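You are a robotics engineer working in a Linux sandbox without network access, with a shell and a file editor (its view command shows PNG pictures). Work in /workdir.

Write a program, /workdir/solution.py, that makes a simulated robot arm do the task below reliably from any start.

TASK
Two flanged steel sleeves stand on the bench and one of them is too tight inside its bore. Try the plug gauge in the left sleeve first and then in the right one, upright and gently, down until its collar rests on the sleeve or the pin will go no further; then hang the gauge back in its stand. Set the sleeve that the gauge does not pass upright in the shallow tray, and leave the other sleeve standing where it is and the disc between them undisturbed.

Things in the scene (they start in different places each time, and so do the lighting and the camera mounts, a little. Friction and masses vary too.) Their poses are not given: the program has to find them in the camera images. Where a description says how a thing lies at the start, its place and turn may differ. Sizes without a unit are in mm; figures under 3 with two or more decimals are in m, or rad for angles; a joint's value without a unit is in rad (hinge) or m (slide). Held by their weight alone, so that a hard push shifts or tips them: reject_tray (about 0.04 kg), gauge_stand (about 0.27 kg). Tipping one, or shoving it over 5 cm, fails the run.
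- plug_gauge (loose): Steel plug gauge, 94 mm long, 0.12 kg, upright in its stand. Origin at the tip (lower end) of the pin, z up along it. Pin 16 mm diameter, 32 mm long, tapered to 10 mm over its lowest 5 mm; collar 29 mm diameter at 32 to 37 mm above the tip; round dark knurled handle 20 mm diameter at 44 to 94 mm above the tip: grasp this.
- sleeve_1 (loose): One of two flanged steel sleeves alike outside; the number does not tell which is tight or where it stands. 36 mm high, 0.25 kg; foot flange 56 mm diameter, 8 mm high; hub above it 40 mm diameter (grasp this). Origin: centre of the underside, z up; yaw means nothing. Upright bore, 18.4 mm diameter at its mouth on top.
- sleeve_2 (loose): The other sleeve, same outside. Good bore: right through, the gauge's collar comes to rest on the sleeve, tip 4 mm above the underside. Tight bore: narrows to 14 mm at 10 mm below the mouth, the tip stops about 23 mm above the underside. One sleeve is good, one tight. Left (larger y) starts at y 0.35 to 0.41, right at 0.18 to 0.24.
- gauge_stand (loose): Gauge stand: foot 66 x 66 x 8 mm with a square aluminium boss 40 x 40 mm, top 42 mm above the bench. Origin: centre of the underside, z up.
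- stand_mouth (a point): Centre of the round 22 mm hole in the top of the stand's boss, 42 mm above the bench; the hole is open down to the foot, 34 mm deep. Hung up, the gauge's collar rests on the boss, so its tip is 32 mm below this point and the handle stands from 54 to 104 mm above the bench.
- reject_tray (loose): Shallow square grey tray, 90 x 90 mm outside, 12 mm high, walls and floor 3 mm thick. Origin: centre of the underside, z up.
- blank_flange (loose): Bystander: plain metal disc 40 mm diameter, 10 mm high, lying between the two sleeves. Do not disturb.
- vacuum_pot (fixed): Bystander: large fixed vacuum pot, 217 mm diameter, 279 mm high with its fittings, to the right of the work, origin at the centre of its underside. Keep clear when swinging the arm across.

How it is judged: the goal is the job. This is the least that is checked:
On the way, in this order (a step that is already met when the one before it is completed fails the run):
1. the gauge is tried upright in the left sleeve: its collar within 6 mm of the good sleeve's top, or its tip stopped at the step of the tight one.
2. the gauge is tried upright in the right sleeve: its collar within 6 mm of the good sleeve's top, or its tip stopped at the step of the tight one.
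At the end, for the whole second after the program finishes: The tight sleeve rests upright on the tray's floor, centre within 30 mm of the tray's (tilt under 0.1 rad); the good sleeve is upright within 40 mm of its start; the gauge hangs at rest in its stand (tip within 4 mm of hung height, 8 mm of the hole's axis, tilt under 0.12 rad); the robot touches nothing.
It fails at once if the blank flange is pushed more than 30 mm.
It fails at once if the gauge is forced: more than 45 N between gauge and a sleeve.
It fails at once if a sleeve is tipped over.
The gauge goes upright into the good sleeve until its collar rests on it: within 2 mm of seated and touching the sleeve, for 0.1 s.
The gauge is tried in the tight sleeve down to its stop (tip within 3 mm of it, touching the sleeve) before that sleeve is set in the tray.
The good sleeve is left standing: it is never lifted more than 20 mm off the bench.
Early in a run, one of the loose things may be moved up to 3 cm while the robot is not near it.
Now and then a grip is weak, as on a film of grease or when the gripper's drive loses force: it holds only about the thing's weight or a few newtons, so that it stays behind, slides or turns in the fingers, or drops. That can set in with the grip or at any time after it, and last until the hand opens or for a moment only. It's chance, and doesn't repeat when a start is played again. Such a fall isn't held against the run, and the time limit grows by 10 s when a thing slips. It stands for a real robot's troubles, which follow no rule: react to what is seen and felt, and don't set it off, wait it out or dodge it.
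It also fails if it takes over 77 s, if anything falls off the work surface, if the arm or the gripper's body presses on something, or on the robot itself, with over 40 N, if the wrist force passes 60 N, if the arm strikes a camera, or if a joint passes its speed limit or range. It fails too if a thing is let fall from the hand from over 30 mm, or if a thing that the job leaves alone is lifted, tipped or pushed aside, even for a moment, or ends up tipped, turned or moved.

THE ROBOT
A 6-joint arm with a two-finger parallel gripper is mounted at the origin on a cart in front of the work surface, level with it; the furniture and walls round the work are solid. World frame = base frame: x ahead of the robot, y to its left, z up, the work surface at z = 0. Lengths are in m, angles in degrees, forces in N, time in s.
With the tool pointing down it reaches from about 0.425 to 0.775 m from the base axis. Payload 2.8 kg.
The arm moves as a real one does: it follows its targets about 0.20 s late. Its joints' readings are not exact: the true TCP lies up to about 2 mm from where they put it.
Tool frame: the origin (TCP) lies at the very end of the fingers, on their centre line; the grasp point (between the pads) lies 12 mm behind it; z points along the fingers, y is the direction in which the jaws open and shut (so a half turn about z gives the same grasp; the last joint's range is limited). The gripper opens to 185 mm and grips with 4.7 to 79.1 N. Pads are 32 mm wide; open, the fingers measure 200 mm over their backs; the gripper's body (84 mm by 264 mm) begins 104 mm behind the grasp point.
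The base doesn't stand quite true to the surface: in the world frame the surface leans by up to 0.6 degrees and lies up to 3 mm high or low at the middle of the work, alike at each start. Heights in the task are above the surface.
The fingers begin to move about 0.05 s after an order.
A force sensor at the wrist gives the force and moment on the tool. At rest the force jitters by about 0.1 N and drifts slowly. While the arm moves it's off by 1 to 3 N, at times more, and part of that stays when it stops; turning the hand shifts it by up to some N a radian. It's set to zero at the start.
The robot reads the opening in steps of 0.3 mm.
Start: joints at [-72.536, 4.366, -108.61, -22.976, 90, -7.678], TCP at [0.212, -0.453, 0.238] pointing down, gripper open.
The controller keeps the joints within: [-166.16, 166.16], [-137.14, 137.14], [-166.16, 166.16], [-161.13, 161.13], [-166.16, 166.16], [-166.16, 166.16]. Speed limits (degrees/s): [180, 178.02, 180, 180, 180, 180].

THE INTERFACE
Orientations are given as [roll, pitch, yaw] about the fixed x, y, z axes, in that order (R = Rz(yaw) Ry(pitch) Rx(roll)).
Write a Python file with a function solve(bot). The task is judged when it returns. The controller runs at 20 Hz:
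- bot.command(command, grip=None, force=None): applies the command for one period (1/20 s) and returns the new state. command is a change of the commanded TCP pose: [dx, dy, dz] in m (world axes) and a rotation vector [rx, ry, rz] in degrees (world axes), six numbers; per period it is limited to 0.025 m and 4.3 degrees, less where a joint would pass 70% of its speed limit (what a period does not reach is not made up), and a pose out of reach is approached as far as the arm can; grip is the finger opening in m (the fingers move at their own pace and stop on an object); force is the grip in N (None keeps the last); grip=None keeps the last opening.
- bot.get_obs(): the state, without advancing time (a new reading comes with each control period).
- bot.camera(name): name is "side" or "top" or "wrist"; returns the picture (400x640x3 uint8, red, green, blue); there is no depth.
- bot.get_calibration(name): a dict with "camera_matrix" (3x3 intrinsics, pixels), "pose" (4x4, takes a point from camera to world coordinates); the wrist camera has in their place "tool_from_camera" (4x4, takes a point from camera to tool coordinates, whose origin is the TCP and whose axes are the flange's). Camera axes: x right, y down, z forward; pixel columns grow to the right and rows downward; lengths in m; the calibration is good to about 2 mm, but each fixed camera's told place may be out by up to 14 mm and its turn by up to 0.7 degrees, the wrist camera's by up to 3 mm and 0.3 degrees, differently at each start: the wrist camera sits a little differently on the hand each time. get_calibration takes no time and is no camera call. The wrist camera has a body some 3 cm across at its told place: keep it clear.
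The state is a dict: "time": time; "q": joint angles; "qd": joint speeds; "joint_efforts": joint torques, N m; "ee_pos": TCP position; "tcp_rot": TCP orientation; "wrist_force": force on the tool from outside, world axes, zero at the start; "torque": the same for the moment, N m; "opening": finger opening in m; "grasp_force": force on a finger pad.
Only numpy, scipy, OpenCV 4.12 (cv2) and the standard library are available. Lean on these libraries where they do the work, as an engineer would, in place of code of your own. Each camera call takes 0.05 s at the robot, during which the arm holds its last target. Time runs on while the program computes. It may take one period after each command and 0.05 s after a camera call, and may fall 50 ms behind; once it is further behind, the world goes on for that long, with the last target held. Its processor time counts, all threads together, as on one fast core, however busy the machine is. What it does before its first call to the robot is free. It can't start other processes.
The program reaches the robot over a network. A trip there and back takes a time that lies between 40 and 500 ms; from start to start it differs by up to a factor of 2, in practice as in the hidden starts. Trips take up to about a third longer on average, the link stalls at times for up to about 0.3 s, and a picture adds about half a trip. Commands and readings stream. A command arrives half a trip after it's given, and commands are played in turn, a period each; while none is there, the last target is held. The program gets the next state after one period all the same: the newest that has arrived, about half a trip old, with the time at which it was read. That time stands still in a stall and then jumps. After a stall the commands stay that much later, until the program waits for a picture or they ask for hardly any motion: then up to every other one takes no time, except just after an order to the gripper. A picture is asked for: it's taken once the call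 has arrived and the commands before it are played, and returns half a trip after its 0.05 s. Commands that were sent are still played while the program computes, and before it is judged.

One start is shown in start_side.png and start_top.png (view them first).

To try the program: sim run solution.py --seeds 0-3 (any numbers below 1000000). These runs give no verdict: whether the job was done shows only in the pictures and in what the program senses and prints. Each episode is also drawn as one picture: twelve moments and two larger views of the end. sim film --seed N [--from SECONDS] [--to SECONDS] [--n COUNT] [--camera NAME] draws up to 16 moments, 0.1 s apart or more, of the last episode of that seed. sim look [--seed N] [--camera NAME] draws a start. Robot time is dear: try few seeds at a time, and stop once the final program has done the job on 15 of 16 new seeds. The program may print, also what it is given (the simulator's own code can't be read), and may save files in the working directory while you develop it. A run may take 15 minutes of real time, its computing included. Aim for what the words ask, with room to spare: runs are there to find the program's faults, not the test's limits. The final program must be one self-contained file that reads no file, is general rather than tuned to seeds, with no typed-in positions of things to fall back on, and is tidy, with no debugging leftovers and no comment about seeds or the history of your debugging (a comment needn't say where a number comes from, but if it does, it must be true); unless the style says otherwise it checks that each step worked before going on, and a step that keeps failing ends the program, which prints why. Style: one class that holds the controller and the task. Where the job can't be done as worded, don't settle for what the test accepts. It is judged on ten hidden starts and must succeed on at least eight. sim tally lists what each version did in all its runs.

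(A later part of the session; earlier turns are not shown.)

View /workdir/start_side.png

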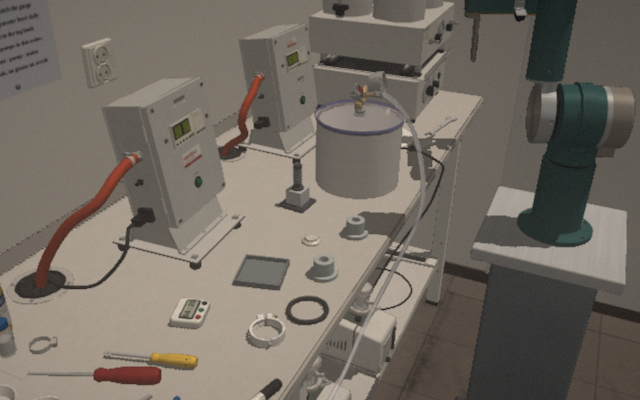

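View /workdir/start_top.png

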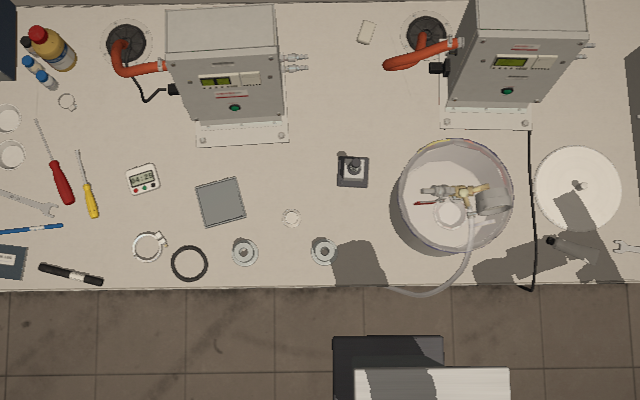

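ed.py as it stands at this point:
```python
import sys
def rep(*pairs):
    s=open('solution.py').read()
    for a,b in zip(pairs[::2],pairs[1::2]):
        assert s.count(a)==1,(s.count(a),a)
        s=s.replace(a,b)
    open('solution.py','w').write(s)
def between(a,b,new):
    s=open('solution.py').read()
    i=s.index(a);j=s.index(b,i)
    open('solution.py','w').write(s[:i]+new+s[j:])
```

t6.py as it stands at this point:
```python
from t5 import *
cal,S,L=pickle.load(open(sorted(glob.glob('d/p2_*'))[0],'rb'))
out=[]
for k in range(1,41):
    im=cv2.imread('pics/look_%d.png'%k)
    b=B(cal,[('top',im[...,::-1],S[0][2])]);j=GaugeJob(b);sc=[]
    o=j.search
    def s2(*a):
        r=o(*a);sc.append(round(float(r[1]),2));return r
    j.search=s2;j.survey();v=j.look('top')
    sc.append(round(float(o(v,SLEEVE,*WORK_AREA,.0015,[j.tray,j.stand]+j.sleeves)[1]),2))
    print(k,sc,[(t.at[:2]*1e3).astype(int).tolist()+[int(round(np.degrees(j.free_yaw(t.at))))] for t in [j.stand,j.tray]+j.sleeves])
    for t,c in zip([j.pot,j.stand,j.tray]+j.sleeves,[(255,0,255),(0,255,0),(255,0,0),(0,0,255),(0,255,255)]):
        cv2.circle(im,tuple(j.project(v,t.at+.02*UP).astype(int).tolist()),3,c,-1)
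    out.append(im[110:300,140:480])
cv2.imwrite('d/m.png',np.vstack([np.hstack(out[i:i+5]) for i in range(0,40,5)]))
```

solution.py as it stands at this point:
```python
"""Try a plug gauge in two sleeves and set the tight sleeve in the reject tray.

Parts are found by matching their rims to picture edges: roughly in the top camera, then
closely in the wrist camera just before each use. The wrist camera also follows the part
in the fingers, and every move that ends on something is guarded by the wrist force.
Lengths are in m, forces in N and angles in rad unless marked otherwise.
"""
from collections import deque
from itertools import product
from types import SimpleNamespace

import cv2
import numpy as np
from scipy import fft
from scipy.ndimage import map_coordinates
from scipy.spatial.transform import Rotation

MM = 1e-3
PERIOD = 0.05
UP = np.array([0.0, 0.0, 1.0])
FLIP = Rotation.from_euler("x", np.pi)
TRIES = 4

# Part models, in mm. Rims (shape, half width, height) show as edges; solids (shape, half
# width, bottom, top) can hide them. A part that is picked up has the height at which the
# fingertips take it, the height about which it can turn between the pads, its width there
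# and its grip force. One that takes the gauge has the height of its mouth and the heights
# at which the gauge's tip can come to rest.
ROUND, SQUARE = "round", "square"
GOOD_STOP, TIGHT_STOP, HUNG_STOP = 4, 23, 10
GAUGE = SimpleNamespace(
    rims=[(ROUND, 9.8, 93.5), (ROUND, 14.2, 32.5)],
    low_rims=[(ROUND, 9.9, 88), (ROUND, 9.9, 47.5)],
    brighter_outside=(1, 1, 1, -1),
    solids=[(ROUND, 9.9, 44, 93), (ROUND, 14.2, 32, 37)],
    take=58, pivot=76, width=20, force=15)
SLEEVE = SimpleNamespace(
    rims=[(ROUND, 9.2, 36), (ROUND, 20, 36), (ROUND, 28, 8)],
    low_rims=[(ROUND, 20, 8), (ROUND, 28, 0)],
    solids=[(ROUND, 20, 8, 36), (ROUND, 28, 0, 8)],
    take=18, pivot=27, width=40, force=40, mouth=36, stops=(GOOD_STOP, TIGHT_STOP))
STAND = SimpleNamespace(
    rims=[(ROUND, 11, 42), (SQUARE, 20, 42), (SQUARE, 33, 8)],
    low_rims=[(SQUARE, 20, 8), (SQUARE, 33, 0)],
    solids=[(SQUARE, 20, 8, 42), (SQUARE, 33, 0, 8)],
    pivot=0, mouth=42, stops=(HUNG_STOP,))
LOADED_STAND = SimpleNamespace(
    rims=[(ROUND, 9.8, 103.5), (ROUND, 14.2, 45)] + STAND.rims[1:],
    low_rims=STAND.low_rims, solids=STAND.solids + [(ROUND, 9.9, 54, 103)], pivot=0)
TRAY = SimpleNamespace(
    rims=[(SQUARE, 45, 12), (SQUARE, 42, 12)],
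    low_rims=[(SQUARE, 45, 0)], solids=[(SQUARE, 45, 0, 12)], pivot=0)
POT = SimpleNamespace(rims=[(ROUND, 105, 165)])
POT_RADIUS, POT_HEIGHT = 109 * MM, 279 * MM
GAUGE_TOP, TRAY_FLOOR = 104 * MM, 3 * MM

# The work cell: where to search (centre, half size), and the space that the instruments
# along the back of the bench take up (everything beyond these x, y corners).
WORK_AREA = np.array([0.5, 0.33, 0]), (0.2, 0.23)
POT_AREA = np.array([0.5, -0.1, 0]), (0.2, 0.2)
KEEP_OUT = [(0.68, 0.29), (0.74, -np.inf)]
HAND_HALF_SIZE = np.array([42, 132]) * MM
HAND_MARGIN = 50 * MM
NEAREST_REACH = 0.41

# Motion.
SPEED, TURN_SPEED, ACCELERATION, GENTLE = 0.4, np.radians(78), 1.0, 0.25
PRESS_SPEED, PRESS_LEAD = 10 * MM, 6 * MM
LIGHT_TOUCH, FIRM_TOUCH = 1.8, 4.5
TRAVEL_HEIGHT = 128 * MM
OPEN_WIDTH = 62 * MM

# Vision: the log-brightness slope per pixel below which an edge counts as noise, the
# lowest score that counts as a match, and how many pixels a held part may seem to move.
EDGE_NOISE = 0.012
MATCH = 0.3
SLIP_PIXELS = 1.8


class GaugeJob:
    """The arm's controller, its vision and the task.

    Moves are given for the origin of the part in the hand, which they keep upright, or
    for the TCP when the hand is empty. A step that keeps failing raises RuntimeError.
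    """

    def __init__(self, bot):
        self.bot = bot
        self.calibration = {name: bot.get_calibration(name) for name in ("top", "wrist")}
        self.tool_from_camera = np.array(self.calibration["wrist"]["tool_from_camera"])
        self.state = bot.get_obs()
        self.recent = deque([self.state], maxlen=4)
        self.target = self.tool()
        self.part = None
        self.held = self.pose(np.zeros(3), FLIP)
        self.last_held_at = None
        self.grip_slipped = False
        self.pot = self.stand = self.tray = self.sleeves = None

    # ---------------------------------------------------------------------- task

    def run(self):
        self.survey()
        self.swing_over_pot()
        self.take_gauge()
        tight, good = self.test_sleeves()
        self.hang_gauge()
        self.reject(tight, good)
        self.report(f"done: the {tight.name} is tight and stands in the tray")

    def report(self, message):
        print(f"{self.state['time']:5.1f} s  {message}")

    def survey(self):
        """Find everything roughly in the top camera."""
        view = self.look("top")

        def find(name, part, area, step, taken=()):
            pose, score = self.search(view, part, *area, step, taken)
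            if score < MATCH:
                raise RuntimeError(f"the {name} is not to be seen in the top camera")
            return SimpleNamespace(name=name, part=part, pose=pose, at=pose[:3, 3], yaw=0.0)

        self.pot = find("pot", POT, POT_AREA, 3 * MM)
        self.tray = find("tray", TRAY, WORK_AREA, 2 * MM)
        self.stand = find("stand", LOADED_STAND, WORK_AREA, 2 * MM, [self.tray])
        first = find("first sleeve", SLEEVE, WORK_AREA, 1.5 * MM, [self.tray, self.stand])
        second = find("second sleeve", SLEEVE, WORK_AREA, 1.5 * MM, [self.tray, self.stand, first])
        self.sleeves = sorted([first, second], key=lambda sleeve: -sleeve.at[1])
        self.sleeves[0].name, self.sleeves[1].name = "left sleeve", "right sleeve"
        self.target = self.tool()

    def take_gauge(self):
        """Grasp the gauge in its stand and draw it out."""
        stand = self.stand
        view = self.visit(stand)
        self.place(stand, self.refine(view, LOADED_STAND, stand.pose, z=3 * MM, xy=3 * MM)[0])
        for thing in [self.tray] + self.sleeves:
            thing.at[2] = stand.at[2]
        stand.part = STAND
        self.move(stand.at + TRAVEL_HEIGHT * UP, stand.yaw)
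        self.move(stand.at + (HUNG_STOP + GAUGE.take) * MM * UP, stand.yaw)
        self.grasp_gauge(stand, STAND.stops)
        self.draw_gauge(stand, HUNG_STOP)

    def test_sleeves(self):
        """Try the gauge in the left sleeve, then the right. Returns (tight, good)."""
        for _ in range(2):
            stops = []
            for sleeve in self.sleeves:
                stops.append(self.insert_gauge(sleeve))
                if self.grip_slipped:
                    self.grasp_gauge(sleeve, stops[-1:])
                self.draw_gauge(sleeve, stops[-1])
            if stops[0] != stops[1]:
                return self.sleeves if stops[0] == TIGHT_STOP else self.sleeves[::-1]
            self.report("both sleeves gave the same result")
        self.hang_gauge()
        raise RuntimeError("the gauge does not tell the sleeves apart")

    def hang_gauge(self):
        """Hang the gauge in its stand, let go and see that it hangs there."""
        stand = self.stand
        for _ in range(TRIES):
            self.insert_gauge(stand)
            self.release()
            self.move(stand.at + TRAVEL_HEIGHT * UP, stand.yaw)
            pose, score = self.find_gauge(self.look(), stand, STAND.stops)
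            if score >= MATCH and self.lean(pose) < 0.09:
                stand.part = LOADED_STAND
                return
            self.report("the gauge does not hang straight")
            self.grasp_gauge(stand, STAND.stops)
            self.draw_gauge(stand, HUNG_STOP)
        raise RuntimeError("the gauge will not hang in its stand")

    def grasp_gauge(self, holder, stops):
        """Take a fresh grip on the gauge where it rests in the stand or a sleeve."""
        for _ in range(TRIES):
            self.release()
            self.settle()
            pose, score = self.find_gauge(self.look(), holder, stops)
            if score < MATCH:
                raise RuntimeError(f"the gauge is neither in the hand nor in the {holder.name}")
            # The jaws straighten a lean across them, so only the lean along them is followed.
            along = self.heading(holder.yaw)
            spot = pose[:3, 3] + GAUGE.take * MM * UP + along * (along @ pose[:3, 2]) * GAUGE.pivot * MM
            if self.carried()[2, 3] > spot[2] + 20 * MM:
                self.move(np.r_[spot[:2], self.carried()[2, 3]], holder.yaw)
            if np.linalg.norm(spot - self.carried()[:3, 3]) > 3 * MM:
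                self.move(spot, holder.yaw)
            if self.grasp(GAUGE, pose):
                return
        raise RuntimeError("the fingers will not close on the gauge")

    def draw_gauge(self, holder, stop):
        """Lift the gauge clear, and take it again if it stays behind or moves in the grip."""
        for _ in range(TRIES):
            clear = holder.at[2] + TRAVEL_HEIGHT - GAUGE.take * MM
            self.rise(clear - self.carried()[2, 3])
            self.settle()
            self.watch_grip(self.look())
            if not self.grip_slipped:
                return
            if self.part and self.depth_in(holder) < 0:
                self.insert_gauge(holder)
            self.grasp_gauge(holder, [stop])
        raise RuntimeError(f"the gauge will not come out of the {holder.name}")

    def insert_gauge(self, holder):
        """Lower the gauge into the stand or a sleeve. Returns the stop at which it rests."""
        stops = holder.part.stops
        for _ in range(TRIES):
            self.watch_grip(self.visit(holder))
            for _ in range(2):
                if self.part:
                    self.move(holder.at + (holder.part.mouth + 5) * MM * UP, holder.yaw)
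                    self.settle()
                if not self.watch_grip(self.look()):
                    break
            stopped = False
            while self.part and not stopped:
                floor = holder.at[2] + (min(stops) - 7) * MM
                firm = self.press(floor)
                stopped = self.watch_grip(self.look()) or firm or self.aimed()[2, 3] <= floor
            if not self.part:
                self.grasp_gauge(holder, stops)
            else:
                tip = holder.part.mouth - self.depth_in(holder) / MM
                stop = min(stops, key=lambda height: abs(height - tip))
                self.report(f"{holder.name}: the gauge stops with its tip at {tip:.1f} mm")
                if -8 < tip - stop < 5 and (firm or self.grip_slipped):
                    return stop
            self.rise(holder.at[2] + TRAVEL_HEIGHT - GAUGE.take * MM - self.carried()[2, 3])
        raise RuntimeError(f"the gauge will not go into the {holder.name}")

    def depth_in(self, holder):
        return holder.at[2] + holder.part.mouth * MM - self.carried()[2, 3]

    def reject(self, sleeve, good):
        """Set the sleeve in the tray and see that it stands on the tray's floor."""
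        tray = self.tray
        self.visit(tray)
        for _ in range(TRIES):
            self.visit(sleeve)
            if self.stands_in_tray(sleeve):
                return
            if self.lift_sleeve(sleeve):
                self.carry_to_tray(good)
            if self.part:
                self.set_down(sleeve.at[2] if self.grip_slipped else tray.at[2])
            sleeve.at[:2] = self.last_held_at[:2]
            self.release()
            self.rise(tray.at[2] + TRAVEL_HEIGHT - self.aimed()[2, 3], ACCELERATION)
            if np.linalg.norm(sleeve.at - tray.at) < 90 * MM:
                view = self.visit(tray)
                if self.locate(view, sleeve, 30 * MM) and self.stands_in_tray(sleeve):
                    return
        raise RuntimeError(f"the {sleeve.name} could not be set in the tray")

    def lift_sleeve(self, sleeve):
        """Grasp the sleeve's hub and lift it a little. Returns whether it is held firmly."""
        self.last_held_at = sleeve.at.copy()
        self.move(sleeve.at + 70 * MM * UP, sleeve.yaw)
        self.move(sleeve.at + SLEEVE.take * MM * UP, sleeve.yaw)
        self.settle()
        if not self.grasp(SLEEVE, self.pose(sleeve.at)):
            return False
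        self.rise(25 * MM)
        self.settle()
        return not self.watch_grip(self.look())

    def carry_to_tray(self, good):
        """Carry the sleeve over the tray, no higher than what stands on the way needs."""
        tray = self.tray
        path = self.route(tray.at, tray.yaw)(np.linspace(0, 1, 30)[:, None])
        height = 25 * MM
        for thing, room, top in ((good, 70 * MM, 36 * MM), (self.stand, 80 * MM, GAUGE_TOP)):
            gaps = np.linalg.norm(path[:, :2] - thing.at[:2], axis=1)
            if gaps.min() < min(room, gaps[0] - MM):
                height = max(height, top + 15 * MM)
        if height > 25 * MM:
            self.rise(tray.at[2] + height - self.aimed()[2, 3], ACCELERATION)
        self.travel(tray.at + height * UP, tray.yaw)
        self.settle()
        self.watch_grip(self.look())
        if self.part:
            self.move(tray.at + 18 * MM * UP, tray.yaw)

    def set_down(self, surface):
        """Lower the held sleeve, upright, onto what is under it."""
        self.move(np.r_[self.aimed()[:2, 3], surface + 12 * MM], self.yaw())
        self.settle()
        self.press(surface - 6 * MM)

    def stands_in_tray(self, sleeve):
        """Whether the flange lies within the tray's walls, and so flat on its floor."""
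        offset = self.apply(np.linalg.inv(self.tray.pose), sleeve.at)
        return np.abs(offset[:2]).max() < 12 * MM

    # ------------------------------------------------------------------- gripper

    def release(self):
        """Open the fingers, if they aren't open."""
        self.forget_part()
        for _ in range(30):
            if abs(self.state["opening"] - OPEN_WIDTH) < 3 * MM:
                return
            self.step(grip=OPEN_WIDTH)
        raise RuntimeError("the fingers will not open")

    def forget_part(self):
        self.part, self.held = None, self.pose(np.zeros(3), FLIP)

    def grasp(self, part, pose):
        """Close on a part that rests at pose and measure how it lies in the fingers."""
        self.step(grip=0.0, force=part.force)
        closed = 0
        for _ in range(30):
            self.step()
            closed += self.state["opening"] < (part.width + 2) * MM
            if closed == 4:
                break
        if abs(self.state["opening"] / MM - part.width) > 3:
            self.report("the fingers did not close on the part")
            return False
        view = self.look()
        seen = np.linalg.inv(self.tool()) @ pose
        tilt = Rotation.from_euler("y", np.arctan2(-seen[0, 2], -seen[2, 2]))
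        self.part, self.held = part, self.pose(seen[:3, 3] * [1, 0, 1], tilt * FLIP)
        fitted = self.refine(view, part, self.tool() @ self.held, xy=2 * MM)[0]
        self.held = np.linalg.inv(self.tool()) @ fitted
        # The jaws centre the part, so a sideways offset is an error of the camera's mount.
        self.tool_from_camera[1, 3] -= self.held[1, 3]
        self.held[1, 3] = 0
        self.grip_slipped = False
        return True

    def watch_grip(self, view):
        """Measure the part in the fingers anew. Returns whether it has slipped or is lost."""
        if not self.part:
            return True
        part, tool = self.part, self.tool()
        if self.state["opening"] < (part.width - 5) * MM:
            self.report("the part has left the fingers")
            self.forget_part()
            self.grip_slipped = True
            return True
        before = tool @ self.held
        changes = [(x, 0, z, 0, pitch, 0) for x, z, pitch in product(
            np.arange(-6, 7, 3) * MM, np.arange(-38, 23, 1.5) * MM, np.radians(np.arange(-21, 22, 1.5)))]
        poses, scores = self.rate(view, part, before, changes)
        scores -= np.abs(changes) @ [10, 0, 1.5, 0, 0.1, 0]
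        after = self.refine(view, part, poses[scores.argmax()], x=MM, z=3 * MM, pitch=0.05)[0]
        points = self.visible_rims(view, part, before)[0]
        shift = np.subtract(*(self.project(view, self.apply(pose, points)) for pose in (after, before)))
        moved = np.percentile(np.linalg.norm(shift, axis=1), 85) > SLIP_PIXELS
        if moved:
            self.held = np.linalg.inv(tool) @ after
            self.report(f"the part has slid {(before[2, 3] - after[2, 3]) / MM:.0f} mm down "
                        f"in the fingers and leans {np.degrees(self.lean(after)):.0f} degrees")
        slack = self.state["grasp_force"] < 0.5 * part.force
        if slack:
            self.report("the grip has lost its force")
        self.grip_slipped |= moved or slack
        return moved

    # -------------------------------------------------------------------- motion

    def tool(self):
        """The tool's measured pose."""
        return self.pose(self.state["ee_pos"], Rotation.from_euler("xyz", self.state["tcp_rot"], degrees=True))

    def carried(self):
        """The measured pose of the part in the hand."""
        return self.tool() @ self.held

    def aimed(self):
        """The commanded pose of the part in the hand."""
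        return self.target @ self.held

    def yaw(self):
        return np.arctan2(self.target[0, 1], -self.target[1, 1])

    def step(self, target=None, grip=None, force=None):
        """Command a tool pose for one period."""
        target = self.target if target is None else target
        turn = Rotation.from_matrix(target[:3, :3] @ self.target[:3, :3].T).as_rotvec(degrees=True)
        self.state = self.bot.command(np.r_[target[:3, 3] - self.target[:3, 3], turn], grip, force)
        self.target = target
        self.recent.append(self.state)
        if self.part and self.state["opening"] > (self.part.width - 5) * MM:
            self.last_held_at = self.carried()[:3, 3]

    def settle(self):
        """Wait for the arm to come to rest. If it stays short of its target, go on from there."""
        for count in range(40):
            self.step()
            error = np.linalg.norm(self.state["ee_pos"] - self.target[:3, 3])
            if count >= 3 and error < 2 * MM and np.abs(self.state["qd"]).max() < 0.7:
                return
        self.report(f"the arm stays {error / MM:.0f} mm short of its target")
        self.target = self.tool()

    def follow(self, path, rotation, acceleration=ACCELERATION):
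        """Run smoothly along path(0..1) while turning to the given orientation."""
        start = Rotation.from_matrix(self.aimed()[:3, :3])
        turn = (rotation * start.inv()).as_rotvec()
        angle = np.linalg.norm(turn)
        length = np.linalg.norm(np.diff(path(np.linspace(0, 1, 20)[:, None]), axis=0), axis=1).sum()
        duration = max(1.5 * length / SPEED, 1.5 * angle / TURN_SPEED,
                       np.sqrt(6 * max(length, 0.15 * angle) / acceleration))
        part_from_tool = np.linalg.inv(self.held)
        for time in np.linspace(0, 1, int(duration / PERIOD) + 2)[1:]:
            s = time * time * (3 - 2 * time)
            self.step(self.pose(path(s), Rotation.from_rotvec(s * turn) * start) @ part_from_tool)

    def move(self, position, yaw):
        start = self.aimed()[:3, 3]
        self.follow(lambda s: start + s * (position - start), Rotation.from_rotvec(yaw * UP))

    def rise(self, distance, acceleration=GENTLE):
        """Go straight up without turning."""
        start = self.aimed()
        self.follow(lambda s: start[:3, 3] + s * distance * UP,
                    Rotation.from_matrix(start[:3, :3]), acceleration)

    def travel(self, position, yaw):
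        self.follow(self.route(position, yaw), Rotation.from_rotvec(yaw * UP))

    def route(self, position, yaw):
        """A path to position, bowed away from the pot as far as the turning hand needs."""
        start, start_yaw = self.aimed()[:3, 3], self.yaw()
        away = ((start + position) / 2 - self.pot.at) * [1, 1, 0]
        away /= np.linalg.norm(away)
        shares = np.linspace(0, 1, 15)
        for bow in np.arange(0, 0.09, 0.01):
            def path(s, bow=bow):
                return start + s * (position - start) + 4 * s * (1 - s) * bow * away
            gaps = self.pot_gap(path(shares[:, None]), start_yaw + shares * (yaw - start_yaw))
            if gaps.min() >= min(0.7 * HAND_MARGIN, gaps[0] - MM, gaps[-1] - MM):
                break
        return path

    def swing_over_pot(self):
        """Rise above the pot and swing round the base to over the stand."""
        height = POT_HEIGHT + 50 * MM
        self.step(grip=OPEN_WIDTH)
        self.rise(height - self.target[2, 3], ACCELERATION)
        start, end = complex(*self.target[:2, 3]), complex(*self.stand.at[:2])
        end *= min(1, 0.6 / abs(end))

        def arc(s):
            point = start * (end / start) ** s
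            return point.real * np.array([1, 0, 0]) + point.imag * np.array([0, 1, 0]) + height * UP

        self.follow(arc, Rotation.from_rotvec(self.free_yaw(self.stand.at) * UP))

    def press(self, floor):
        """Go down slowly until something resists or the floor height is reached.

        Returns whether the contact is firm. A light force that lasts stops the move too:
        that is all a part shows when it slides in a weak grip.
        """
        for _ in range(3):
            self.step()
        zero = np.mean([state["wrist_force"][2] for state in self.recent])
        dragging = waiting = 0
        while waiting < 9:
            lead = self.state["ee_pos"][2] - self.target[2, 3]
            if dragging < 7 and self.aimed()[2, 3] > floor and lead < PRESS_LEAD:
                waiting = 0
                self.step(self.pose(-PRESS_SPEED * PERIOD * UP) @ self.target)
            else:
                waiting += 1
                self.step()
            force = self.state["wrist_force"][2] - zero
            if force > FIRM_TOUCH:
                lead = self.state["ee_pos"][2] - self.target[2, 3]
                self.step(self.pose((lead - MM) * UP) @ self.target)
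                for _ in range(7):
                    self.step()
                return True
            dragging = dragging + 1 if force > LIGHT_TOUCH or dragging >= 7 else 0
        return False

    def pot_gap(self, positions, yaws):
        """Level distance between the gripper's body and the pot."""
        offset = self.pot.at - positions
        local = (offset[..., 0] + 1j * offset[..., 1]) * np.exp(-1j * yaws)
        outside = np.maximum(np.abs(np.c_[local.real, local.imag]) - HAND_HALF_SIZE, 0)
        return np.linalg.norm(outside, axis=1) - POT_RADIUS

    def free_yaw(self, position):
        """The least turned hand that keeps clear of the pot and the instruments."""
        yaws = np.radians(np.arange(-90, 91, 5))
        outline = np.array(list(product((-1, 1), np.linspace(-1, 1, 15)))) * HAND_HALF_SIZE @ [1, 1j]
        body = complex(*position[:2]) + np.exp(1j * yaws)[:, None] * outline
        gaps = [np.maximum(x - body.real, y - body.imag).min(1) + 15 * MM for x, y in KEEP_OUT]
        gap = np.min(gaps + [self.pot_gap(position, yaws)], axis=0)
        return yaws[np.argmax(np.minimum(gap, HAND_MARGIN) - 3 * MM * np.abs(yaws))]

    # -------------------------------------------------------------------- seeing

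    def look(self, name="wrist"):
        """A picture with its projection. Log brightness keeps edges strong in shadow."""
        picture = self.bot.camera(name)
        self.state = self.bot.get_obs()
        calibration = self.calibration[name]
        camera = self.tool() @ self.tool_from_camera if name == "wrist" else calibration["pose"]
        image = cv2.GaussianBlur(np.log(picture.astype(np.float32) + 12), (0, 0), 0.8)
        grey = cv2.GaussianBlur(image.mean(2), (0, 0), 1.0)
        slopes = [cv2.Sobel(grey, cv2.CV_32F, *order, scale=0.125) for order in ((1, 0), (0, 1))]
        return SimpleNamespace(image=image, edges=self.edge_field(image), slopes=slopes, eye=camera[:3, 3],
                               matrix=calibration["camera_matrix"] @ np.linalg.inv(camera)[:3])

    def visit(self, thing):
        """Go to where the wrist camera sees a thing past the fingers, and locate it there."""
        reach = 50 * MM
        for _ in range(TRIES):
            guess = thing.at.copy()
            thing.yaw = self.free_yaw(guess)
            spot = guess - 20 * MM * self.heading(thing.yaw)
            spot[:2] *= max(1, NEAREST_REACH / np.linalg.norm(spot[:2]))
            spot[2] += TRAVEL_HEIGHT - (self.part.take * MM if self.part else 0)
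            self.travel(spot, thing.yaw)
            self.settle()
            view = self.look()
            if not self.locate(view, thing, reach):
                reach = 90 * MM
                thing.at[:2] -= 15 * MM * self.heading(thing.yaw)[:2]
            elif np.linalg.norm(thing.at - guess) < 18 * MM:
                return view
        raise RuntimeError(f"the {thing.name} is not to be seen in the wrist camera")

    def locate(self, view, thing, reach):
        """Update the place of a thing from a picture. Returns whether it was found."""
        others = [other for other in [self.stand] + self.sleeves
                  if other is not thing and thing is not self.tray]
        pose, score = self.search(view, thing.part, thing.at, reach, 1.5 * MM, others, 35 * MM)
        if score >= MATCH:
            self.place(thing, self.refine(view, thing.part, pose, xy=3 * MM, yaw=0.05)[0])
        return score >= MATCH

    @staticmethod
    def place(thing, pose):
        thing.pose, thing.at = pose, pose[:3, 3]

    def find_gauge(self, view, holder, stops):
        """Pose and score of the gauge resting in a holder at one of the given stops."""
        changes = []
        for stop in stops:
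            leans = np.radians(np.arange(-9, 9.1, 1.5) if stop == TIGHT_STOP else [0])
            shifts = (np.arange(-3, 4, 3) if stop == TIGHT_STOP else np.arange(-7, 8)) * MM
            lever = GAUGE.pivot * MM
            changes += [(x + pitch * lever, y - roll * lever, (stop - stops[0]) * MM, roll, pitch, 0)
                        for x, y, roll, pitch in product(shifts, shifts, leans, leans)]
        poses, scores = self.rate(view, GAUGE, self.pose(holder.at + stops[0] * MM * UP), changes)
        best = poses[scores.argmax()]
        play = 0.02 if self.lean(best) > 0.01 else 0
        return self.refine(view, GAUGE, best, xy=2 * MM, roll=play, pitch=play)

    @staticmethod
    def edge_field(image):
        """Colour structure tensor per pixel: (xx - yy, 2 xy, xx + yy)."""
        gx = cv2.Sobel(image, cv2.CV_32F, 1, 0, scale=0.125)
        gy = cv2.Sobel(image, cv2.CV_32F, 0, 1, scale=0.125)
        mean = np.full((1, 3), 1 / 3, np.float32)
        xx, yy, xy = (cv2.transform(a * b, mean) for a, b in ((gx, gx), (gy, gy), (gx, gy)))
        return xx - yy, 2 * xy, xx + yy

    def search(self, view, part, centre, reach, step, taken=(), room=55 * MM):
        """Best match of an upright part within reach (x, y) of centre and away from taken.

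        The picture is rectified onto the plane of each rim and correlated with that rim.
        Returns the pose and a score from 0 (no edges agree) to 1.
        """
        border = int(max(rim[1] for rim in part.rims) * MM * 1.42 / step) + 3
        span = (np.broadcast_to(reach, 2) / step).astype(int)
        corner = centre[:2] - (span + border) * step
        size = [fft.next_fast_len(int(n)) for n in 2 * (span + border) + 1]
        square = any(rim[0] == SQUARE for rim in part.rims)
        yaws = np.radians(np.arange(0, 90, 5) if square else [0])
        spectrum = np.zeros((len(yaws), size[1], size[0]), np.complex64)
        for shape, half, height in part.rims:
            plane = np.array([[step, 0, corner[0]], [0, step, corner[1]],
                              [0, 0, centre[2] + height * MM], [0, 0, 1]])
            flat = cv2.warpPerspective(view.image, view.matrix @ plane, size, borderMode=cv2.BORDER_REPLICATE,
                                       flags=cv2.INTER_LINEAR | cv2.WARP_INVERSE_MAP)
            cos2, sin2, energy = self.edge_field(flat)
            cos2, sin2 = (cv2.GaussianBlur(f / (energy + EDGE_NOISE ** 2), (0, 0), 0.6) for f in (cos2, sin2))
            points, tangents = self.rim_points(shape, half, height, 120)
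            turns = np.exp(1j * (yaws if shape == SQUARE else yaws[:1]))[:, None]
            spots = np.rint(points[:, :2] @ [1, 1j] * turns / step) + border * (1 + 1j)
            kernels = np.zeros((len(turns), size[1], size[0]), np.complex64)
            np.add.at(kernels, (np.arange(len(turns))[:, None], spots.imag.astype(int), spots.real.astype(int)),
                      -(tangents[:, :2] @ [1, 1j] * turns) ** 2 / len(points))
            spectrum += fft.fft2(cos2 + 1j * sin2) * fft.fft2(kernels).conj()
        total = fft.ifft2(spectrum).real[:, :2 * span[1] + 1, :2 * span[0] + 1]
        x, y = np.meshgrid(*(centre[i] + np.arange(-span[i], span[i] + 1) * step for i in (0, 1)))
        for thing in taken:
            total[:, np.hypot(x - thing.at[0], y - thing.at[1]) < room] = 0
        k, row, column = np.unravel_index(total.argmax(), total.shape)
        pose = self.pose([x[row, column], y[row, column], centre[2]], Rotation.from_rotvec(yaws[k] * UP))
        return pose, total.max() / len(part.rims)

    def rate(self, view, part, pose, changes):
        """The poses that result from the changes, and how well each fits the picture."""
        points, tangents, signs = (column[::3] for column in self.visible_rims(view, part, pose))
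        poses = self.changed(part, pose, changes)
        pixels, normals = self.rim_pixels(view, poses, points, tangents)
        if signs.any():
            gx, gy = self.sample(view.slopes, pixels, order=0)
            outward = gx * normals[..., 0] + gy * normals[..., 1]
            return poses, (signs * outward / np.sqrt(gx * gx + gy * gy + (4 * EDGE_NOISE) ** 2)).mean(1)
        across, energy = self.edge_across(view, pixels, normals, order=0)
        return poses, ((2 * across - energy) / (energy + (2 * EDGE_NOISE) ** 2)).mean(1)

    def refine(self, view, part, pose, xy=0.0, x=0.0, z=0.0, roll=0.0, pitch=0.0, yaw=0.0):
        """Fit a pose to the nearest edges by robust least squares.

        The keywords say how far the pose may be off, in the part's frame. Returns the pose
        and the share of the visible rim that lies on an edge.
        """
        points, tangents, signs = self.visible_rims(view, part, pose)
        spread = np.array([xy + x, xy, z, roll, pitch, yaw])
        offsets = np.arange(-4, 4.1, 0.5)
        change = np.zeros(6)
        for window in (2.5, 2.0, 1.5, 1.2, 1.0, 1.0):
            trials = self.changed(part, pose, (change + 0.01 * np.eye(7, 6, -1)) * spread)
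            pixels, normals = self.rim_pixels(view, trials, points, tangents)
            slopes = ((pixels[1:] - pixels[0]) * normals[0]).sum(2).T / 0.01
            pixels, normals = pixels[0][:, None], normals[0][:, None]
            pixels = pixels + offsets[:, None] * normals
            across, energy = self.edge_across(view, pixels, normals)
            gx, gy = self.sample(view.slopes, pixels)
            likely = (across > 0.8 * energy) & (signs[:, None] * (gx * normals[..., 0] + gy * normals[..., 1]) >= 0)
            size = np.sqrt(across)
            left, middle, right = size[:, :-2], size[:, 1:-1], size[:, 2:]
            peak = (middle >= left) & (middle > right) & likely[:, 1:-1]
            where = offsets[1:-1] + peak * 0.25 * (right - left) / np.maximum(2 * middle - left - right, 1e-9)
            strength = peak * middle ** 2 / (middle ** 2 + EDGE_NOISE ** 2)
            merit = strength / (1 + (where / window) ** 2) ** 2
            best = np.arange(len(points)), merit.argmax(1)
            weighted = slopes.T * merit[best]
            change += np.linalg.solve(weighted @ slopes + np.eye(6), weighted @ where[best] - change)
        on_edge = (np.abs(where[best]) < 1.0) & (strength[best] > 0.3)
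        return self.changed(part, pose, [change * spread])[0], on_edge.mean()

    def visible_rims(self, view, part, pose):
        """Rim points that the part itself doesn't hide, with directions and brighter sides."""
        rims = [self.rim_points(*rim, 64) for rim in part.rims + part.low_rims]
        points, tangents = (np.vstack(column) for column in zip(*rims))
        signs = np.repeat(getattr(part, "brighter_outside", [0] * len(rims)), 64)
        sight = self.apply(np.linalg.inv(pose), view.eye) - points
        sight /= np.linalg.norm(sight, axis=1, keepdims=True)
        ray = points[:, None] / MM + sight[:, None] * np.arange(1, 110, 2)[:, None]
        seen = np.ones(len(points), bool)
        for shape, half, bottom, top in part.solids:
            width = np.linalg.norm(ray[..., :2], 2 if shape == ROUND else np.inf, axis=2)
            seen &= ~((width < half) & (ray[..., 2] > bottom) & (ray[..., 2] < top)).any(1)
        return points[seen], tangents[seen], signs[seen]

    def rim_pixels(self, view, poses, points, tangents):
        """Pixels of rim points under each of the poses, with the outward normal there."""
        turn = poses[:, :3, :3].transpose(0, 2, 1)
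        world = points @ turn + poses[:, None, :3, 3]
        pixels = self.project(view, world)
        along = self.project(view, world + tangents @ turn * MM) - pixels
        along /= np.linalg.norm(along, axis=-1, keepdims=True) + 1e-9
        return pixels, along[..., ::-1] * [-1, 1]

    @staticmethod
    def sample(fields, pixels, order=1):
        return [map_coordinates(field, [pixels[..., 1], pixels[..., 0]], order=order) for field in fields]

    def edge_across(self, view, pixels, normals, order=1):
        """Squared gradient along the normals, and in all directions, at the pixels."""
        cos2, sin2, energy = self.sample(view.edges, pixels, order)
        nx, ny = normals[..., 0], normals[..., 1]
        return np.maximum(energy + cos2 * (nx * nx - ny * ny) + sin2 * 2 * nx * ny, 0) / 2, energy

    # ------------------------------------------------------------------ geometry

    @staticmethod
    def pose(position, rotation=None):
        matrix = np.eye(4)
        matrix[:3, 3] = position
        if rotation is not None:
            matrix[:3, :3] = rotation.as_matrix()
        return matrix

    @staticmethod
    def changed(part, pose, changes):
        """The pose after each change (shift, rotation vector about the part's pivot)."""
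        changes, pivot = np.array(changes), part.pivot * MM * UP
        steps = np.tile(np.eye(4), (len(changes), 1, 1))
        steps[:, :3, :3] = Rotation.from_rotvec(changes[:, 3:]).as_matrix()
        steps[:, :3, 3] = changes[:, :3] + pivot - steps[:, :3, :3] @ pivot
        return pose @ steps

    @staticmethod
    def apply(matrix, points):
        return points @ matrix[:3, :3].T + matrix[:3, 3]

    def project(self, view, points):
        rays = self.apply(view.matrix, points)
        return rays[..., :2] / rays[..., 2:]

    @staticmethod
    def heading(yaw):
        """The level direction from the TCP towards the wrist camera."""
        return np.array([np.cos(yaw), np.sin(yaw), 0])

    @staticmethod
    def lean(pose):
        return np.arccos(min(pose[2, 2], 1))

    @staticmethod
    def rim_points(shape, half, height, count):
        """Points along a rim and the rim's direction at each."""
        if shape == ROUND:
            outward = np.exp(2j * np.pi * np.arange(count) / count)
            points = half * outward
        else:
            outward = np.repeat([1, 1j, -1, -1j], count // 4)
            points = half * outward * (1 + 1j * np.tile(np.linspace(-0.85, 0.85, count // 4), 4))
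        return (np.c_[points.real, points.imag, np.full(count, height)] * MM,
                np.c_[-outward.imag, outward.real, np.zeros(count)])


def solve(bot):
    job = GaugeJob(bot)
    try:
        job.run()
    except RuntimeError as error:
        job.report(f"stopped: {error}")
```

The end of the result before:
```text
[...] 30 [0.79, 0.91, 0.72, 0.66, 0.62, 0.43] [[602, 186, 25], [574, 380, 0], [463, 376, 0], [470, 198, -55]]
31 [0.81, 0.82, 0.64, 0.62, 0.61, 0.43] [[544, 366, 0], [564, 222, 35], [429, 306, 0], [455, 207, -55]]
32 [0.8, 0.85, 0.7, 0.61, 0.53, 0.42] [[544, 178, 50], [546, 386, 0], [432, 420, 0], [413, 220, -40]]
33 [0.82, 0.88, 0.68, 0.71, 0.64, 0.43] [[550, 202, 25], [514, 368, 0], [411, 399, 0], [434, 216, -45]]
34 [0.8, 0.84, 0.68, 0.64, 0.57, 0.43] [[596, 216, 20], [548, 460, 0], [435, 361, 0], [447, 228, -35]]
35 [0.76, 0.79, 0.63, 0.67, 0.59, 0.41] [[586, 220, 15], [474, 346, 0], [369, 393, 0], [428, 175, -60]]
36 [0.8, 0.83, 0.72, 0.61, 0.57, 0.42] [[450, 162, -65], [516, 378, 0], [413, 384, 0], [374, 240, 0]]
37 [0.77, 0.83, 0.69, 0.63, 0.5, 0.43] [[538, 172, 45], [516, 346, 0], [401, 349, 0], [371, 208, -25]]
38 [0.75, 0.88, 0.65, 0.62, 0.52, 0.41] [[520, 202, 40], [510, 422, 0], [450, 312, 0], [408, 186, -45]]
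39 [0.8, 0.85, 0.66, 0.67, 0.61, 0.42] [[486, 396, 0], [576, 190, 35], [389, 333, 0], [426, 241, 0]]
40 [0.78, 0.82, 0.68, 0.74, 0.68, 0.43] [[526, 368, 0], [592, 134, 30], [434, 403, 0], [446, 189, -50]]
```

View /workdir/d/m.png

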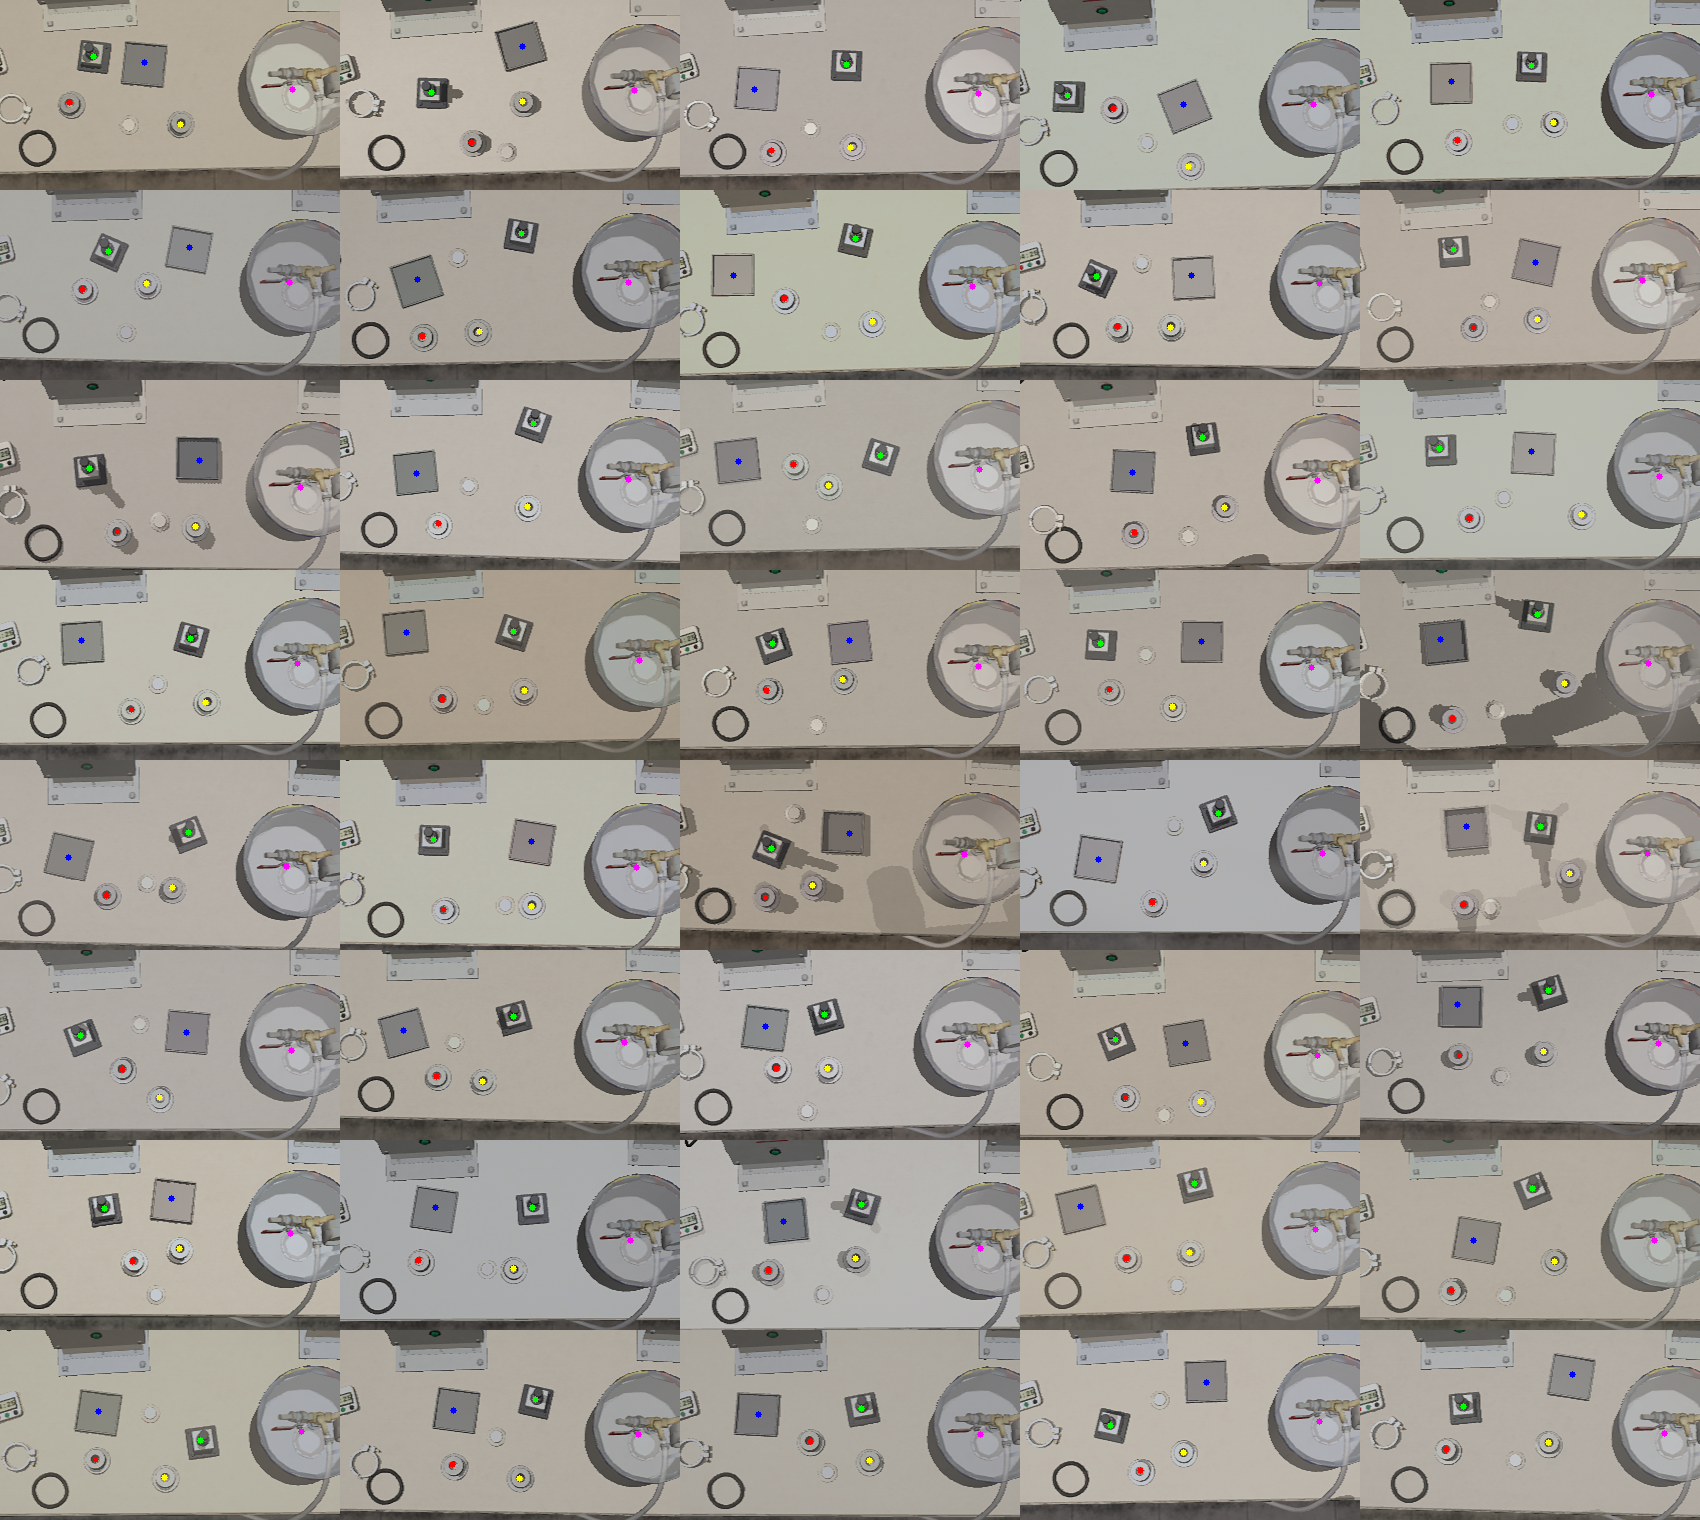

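```bash
cd /workdir; python3 - <<'E'
from ed import *
rep('spectrum = np.zeros((len(yaws), size[1], size[0]), np.complex64)','total = np.zeros((len(yaws), 2 * span[1] + 1, 2 * span[0] + 1))',
'''            spectrum += fft.fft2(cos2 + 1j * sin2) * fft.fft2(kernels).conj()
        total = fft.ifft2(spectrum).real[:, :2 * span[1] + 1, :2 * span[0] + 1]
''','''            match = fft.ifft2(fft.fft2(cos2 + 1j * sin2) * fft.fft2(kernels).conj()).real
            total += np.sqrt(np.maximum(match[:, :total.shape[1], :total.shape[2]], 0)) / len(part.rims)
''','return pose, total.max() / len(part.rims)','return pose, total.max() ** 2',
'''        Returns the pose and a score from''','''        The roots of the rims' matches are averaged, so that every rim has to take part.
        Returns the pose and a score from''')
between('        before = tool @ self.held','        if moved:','''        before = tool @ self.held
        after = self.follow_slip(view, part, before)
        points, tangents, _ = self.visible_rims(view, part, before)
        pixels, normals = self.rim_pixels(view, np.array([before, after]), points, tangents)
        moved = np.percentile(np.abs(((pixels[1] - pixels[0]) * normals[0]).sum(1)), 85) > SLIP_PIXELS
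''')
rep('''    def find_gauge(self''','''    def follow_slip(self, view, part, pose):
        """The pose of a part that may have slid or turned between the pads since it had pose."""
        changes = np.array([(x, 0, z, 0, pitch, 0) for x, z, pitch in product(
            np.arange(-4, 5, 4) * MM, np.arange(-39, 23, 1.5) * MM, np.radians(np.arange(-21, 22, 1.5)))])
        poses, scores = self.rate(view, part, pose, changes)
        scores -= np.abs(changes) @ [15, 0, 1.5, 0, 0.1, 0]
        near, far = (self.refine(view, part, start, x=0.5 * MM, z=3 * MM, pitch=0.05)[0]
                     for start in (pose, poses[scores.argmax()]))
        near_score, far_score = (self.rate(view, part, fit, np.zeros((1, 6)))[1][0] for fit in (near, far))
        return far if far_score > near_score + 0.08 else near

    def find_gauge(self''')
E
python3 t5.py | grep -v '^   '; python3 t6.py | cut -c1-45
cat > devtail.py <<'E'

class Rec:
    def __init__(s,b): s.b=b; s.S=[]; s.L=[]; s.cal={}
    def get_calibration(s,n): s.cal[n]=s.b.get_calibration(n); return s.cal[n]
    def get_obs(s): return s.b.get_obs()
    def camera(s,n):
        import sys
        im=s.b.camera(n); j=s.j
        s.S.append((n,im,s.b.get_obs(),sys._getframe(2).f_code.co_name,j.held.copy(),j.tool_from_camera.copy(),[t.at.copy() for t in [j.stand,j.tray]+j.sleeves] if j.sleeves else None)); return im
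    def command(s,*a):
        o=s.b.command(*a); s.L.append((s.j.target[:3,3].copy(),o)); return o
def solve(bot):
    import pickle,time,os
    r=Rec(bot); job=r.j=GaugeJob(r)
    try: job.run()
    except RuntimeError as e: job.report(f'stopped: {e}')
    finally:
        n='d/r_%d.pkl'%int(time.time()*1000); print(n)
        pickle.dump((r.cal,r.S,r.L),open(n,'wb'))
E
cat solution.py devtail.py > dev.py
```

```text
d/p2_17992166423.pkl
survey 2.3320791721343994
0.0395503044128418 [551.  246.1   0. ]
[550.7 246.   -2.3]
gauge [549.9 245.5   7.7] 0.7516339869281046 0.0
gauge [549.2 246.1   7.7] 0.8289473684210527 0.0
[-1.   0.  57.8] 0.012165185994271481
2 False t 0.066 tip [550.3 244.9  10. ] held [-1.   0.  57.8] free [-1.8  0.  56. ] 1.5 0.59
3 False t 0.068 tip [549.4 244.6  60.2] held [-1.   0.  57.8] free [-1.8  0.  56.3] 1.4 0.59
4 False t 0.090 tip [343.1 394.   62. ] held [-1.   0.  57.8] free [-2.1 -0.  56.6] 1.5 0.57
5 False t 0.099 tip [364.4 405.   43.1] held [-1.   0.  57.8] free [-1.7  0.  56.6] 1.2 0.59
6 False t 0.092 tip [368.4 408.4   2.1] held [-1.   0.  57.8] free [-2.5  0.  56.5] 1.8 0.59
7 False t 0.073 tip [357.9 239.9  61.7] held [-1.   0.  57.8] free [-1.8  0.  56.8] 1.3 0.58
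8 False t 0.071 tip [357.1 236.4  43.2] held [-1.   0.  57.8] free [-1.8 -0.  56.6] 1.3 0.59
9 False t 0.069 tip [359.6 237.3  20.5] held [-1.   0.  57.8] free [-2.7  0.  55.8] 2.2 0.59
10 False t 0.067 tip [537.3 229.1  61.9] held [-1.   0.  57.8] free [-1.8 -0.  56.2] 1.4 0.51
11 False t 0.068 tip [550.4 245.2   9.9] held [-1.   0.  57.8] free [-2.   0.  55.8] 1.7 0.59
[-0.3  0.  17.2] 0.012213337990700306
15 False t 0.116 held [-0.3  0.  17.2] free [ 0.4  0.  15.8] -0.6 0.66
16 False t 0.107 held [-0.3  0.  17.2] free [ 0.1  0.  16.6] 0.0 0.64
17 False t 0.101 held [-0.3  0.  17.2] free [ 0.3 -0.  16.2] -0.3 0.64
d/p2_17992166613.pkl
survey 1.3379955291748047
0.037790536880493164 [522.1 480.5   0. ]
[521.8 480.6  -5.5]
gauge [521.  479.5   4.5] 0.6405228758169934 0.0
gauge [522.1 481.9   4.5] 0.7697368421052632 0.0
[-1.2  0.  57.4] 0.011922874981353198
2 False t 0.066 tip [520.9 480.1  10. ] held [-1.2  0.  57.4] free [-2.7  0.  57.8] 1.2 0.57
3 False t 0.070 tip [520.4 479.8  60.7] held [-1.2  0.  57.4] free [-1.2  0.  58.2] -0.1 0.54
4 False t 0.068 tip [456.7 383.8  61.9] held [-1.2  0.  57.4] free [-1.7 -0.  57.7] 0.4 0.51
5 False t 0.066 tip [479.6 400.1  43.1] held [-1.2  0.  57.4] free [-1.8  0.  58. ] 0.3 0.49
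 16.2 s  the part has slid -8 mm down in the fingers and leans 0 degrees
6 True t 0.067 tip [479.1 400.5  23.2] held [-1.4  0.  49.1] free [-1.7  0.  49.9] 0.1 0.46
 18.6 s  the part has slid -1 mm down in the fingers and leans 4 degrees
7 True t 0.067 tip [340.4 243.1  70.7] held [ 3.4  0.  48.4] free [ 3.1  0.  49.8] -4.0 0.46
8 False t 0.072 tip [369.6 224.7  52. ] held [ 3.4  0.  48.4] free [ 3.4  0.  49.4] -4.0 0.49
 22.1 s  the part has slid -3 mm down in the fingers and leans 4 degrees
9 True t 0.066 tip [372.  225.7  39.6] held [ 3.2  0.  45.9] free [ 2.8  0.  47.6] -4.3 0.46
10 False t 0.069 tip [505.4 479.4  73.7] held [ 3.2  0.  45.9] free [ 2.1  0.  48.3] -3.9 0.38
 31.1 s  the part has slid 2 mm down in the fingers and leans 3 degrees
11 True t 0.066 tip [524.1 480.7  13.3] held [ 1.4  0.  48.2] free [ 1.  0. 50.] -3.1 0.54
[-0.3  0.  16.9] 0.011898878528743722
15 False t 0.100 held [-0.3  0.  16.9] free [ 0.7 -0.  15.4] -0.8 0.77
16 False t 0.111 held [-0.3  0.  16.9] free [ 0.6  0.  15.8] -0.7 0.76
17 False t 0.101 held [-0.3  0.  16.9] free [ 0.8  0.  15.8] -0.9 0.67
1 [0.8, 0.81, 0.59, 0.62, 0.58, 0.35] [[570, 
2 [0.78, 0.88, 0.62, 0.68, 0.6, 0.37] [[492, 
3 [0.8, 0.79, 0.66, 0.55, 0.53, 0.35] [[550, 
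4 [0.81, 0.85, 0.57, 0.61, 0.57, 0.36] [[486,
5 [0.79, 0.92, 0.69, 0.66, 0.57, 0.37] [[548,
6 [0.78, 0.86, 0.59, 0.55, 0.49, 0.37] [[558,
7 [0.8, 0.84, 0.67, 0.58, 0.55, 0.38] [[596, 
8 [0.8, 0.92, 0.74, 0.64, 0.64, 0.36] [[586, 
9 [0.78, 0.83, 0.71, 0.55, 0.52, 0.36] [[504,
10 [0.75, 0.79, 0.66, 0.64, 0.57, 0.36] [[562
11 [0.8, 0.87, 0.7, 0.57, 0.48, 0.42] [[500, 
12 [0.79, 0.84, 0.72, 0.61, 0.54, 0.37] [[596
13 [0.76, 0.79, 0.62, 0.64, 0.6, 0.36] [[524,
14 [0.79, 0.81, 0.69, 0.67, 0.64, 0.33] [[566
15 [0.79, 0.82, 0.64, 0.66, 0.47, 0.35] [[544
16 [0.78, 0.86, 0.65, 0.54, 0.52, 0.4] [[542,
17 [0.78, 0.83, 0.64, 0.6, 0.54, 0.39] [[556,
18 [0.79, 0.85, 0.69, 0.62, 0.52, 0.37] [[532
19 [0.76, 0.83, 0.59, 0.64, 0.53, 0.36] [[532
20 [0.75, 0.84, 0.67, 0.6, 0.6, 0.38] [[594, 
21 [0.78, 0.83, 0.6, 0.68, 0.55, 0.36] [[530,
22 [0.78, 0.82, 0.66, 0.67, 0.6, 0.38] [[520,
23 [0.8, 0.8, 0.66, 0.65, 0.64, 0.39] [[500, 
24 [0.75, 0.82, 0.65, 0.48, 0.45, 0.36] [[574
25 [0.79, 0.84, 0.66, 0.64, 0.63, 0.38] [[546
26 [0.78, 0.77, 0.71, 0.67, 0.62, 0.36] [[506
27 [0.8, 0.85, 0.65, 0.61, 0.59, 0.37] [[544,
28 [0.81, 0.85, 0.69, 0.64, 0.61, 0.36] [[550
29 [0.8, 0.76, 0.68, 0.62, 0.51, 0.36] [[498,
30 [0.79, 0.91, 0.71, 0.66, 0.6, 0.37] [[602,
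31 [0.81, 0.82, 0.61, 0.61, 0.59, 0.36] [[546
32 [0.8, 0.85, 0.68, 0.6, 0.53, 0.36] [[546, 
33 [0.82, 0.88, 0.66, 0.7, 0.63, 0.37] [[548,
34 [0.8, 0.84, 0.66, 0.63, 0.56, 0.39] [[596,
35 [0.76, 0.79, 0.61, 0.66, 0.59, 0.36] [[586
36 [0.8, 0.83, 0.71, 0.6, 0.55, 0.39] [[450, 
37 [0.77, 0.83, 0.67, 0.63, 0.5, 0.4] [[538, 
38 [0.75, 0.88, 0.64, 0.61, 0.52, 0.37] [[520
39 [0.8, 0.85, 0.64, 0.66, 0.61, 0.38] [[486,
40 [0.78, 0.82, 0.67, 0.74, 0.67, 0.41] [[526
```

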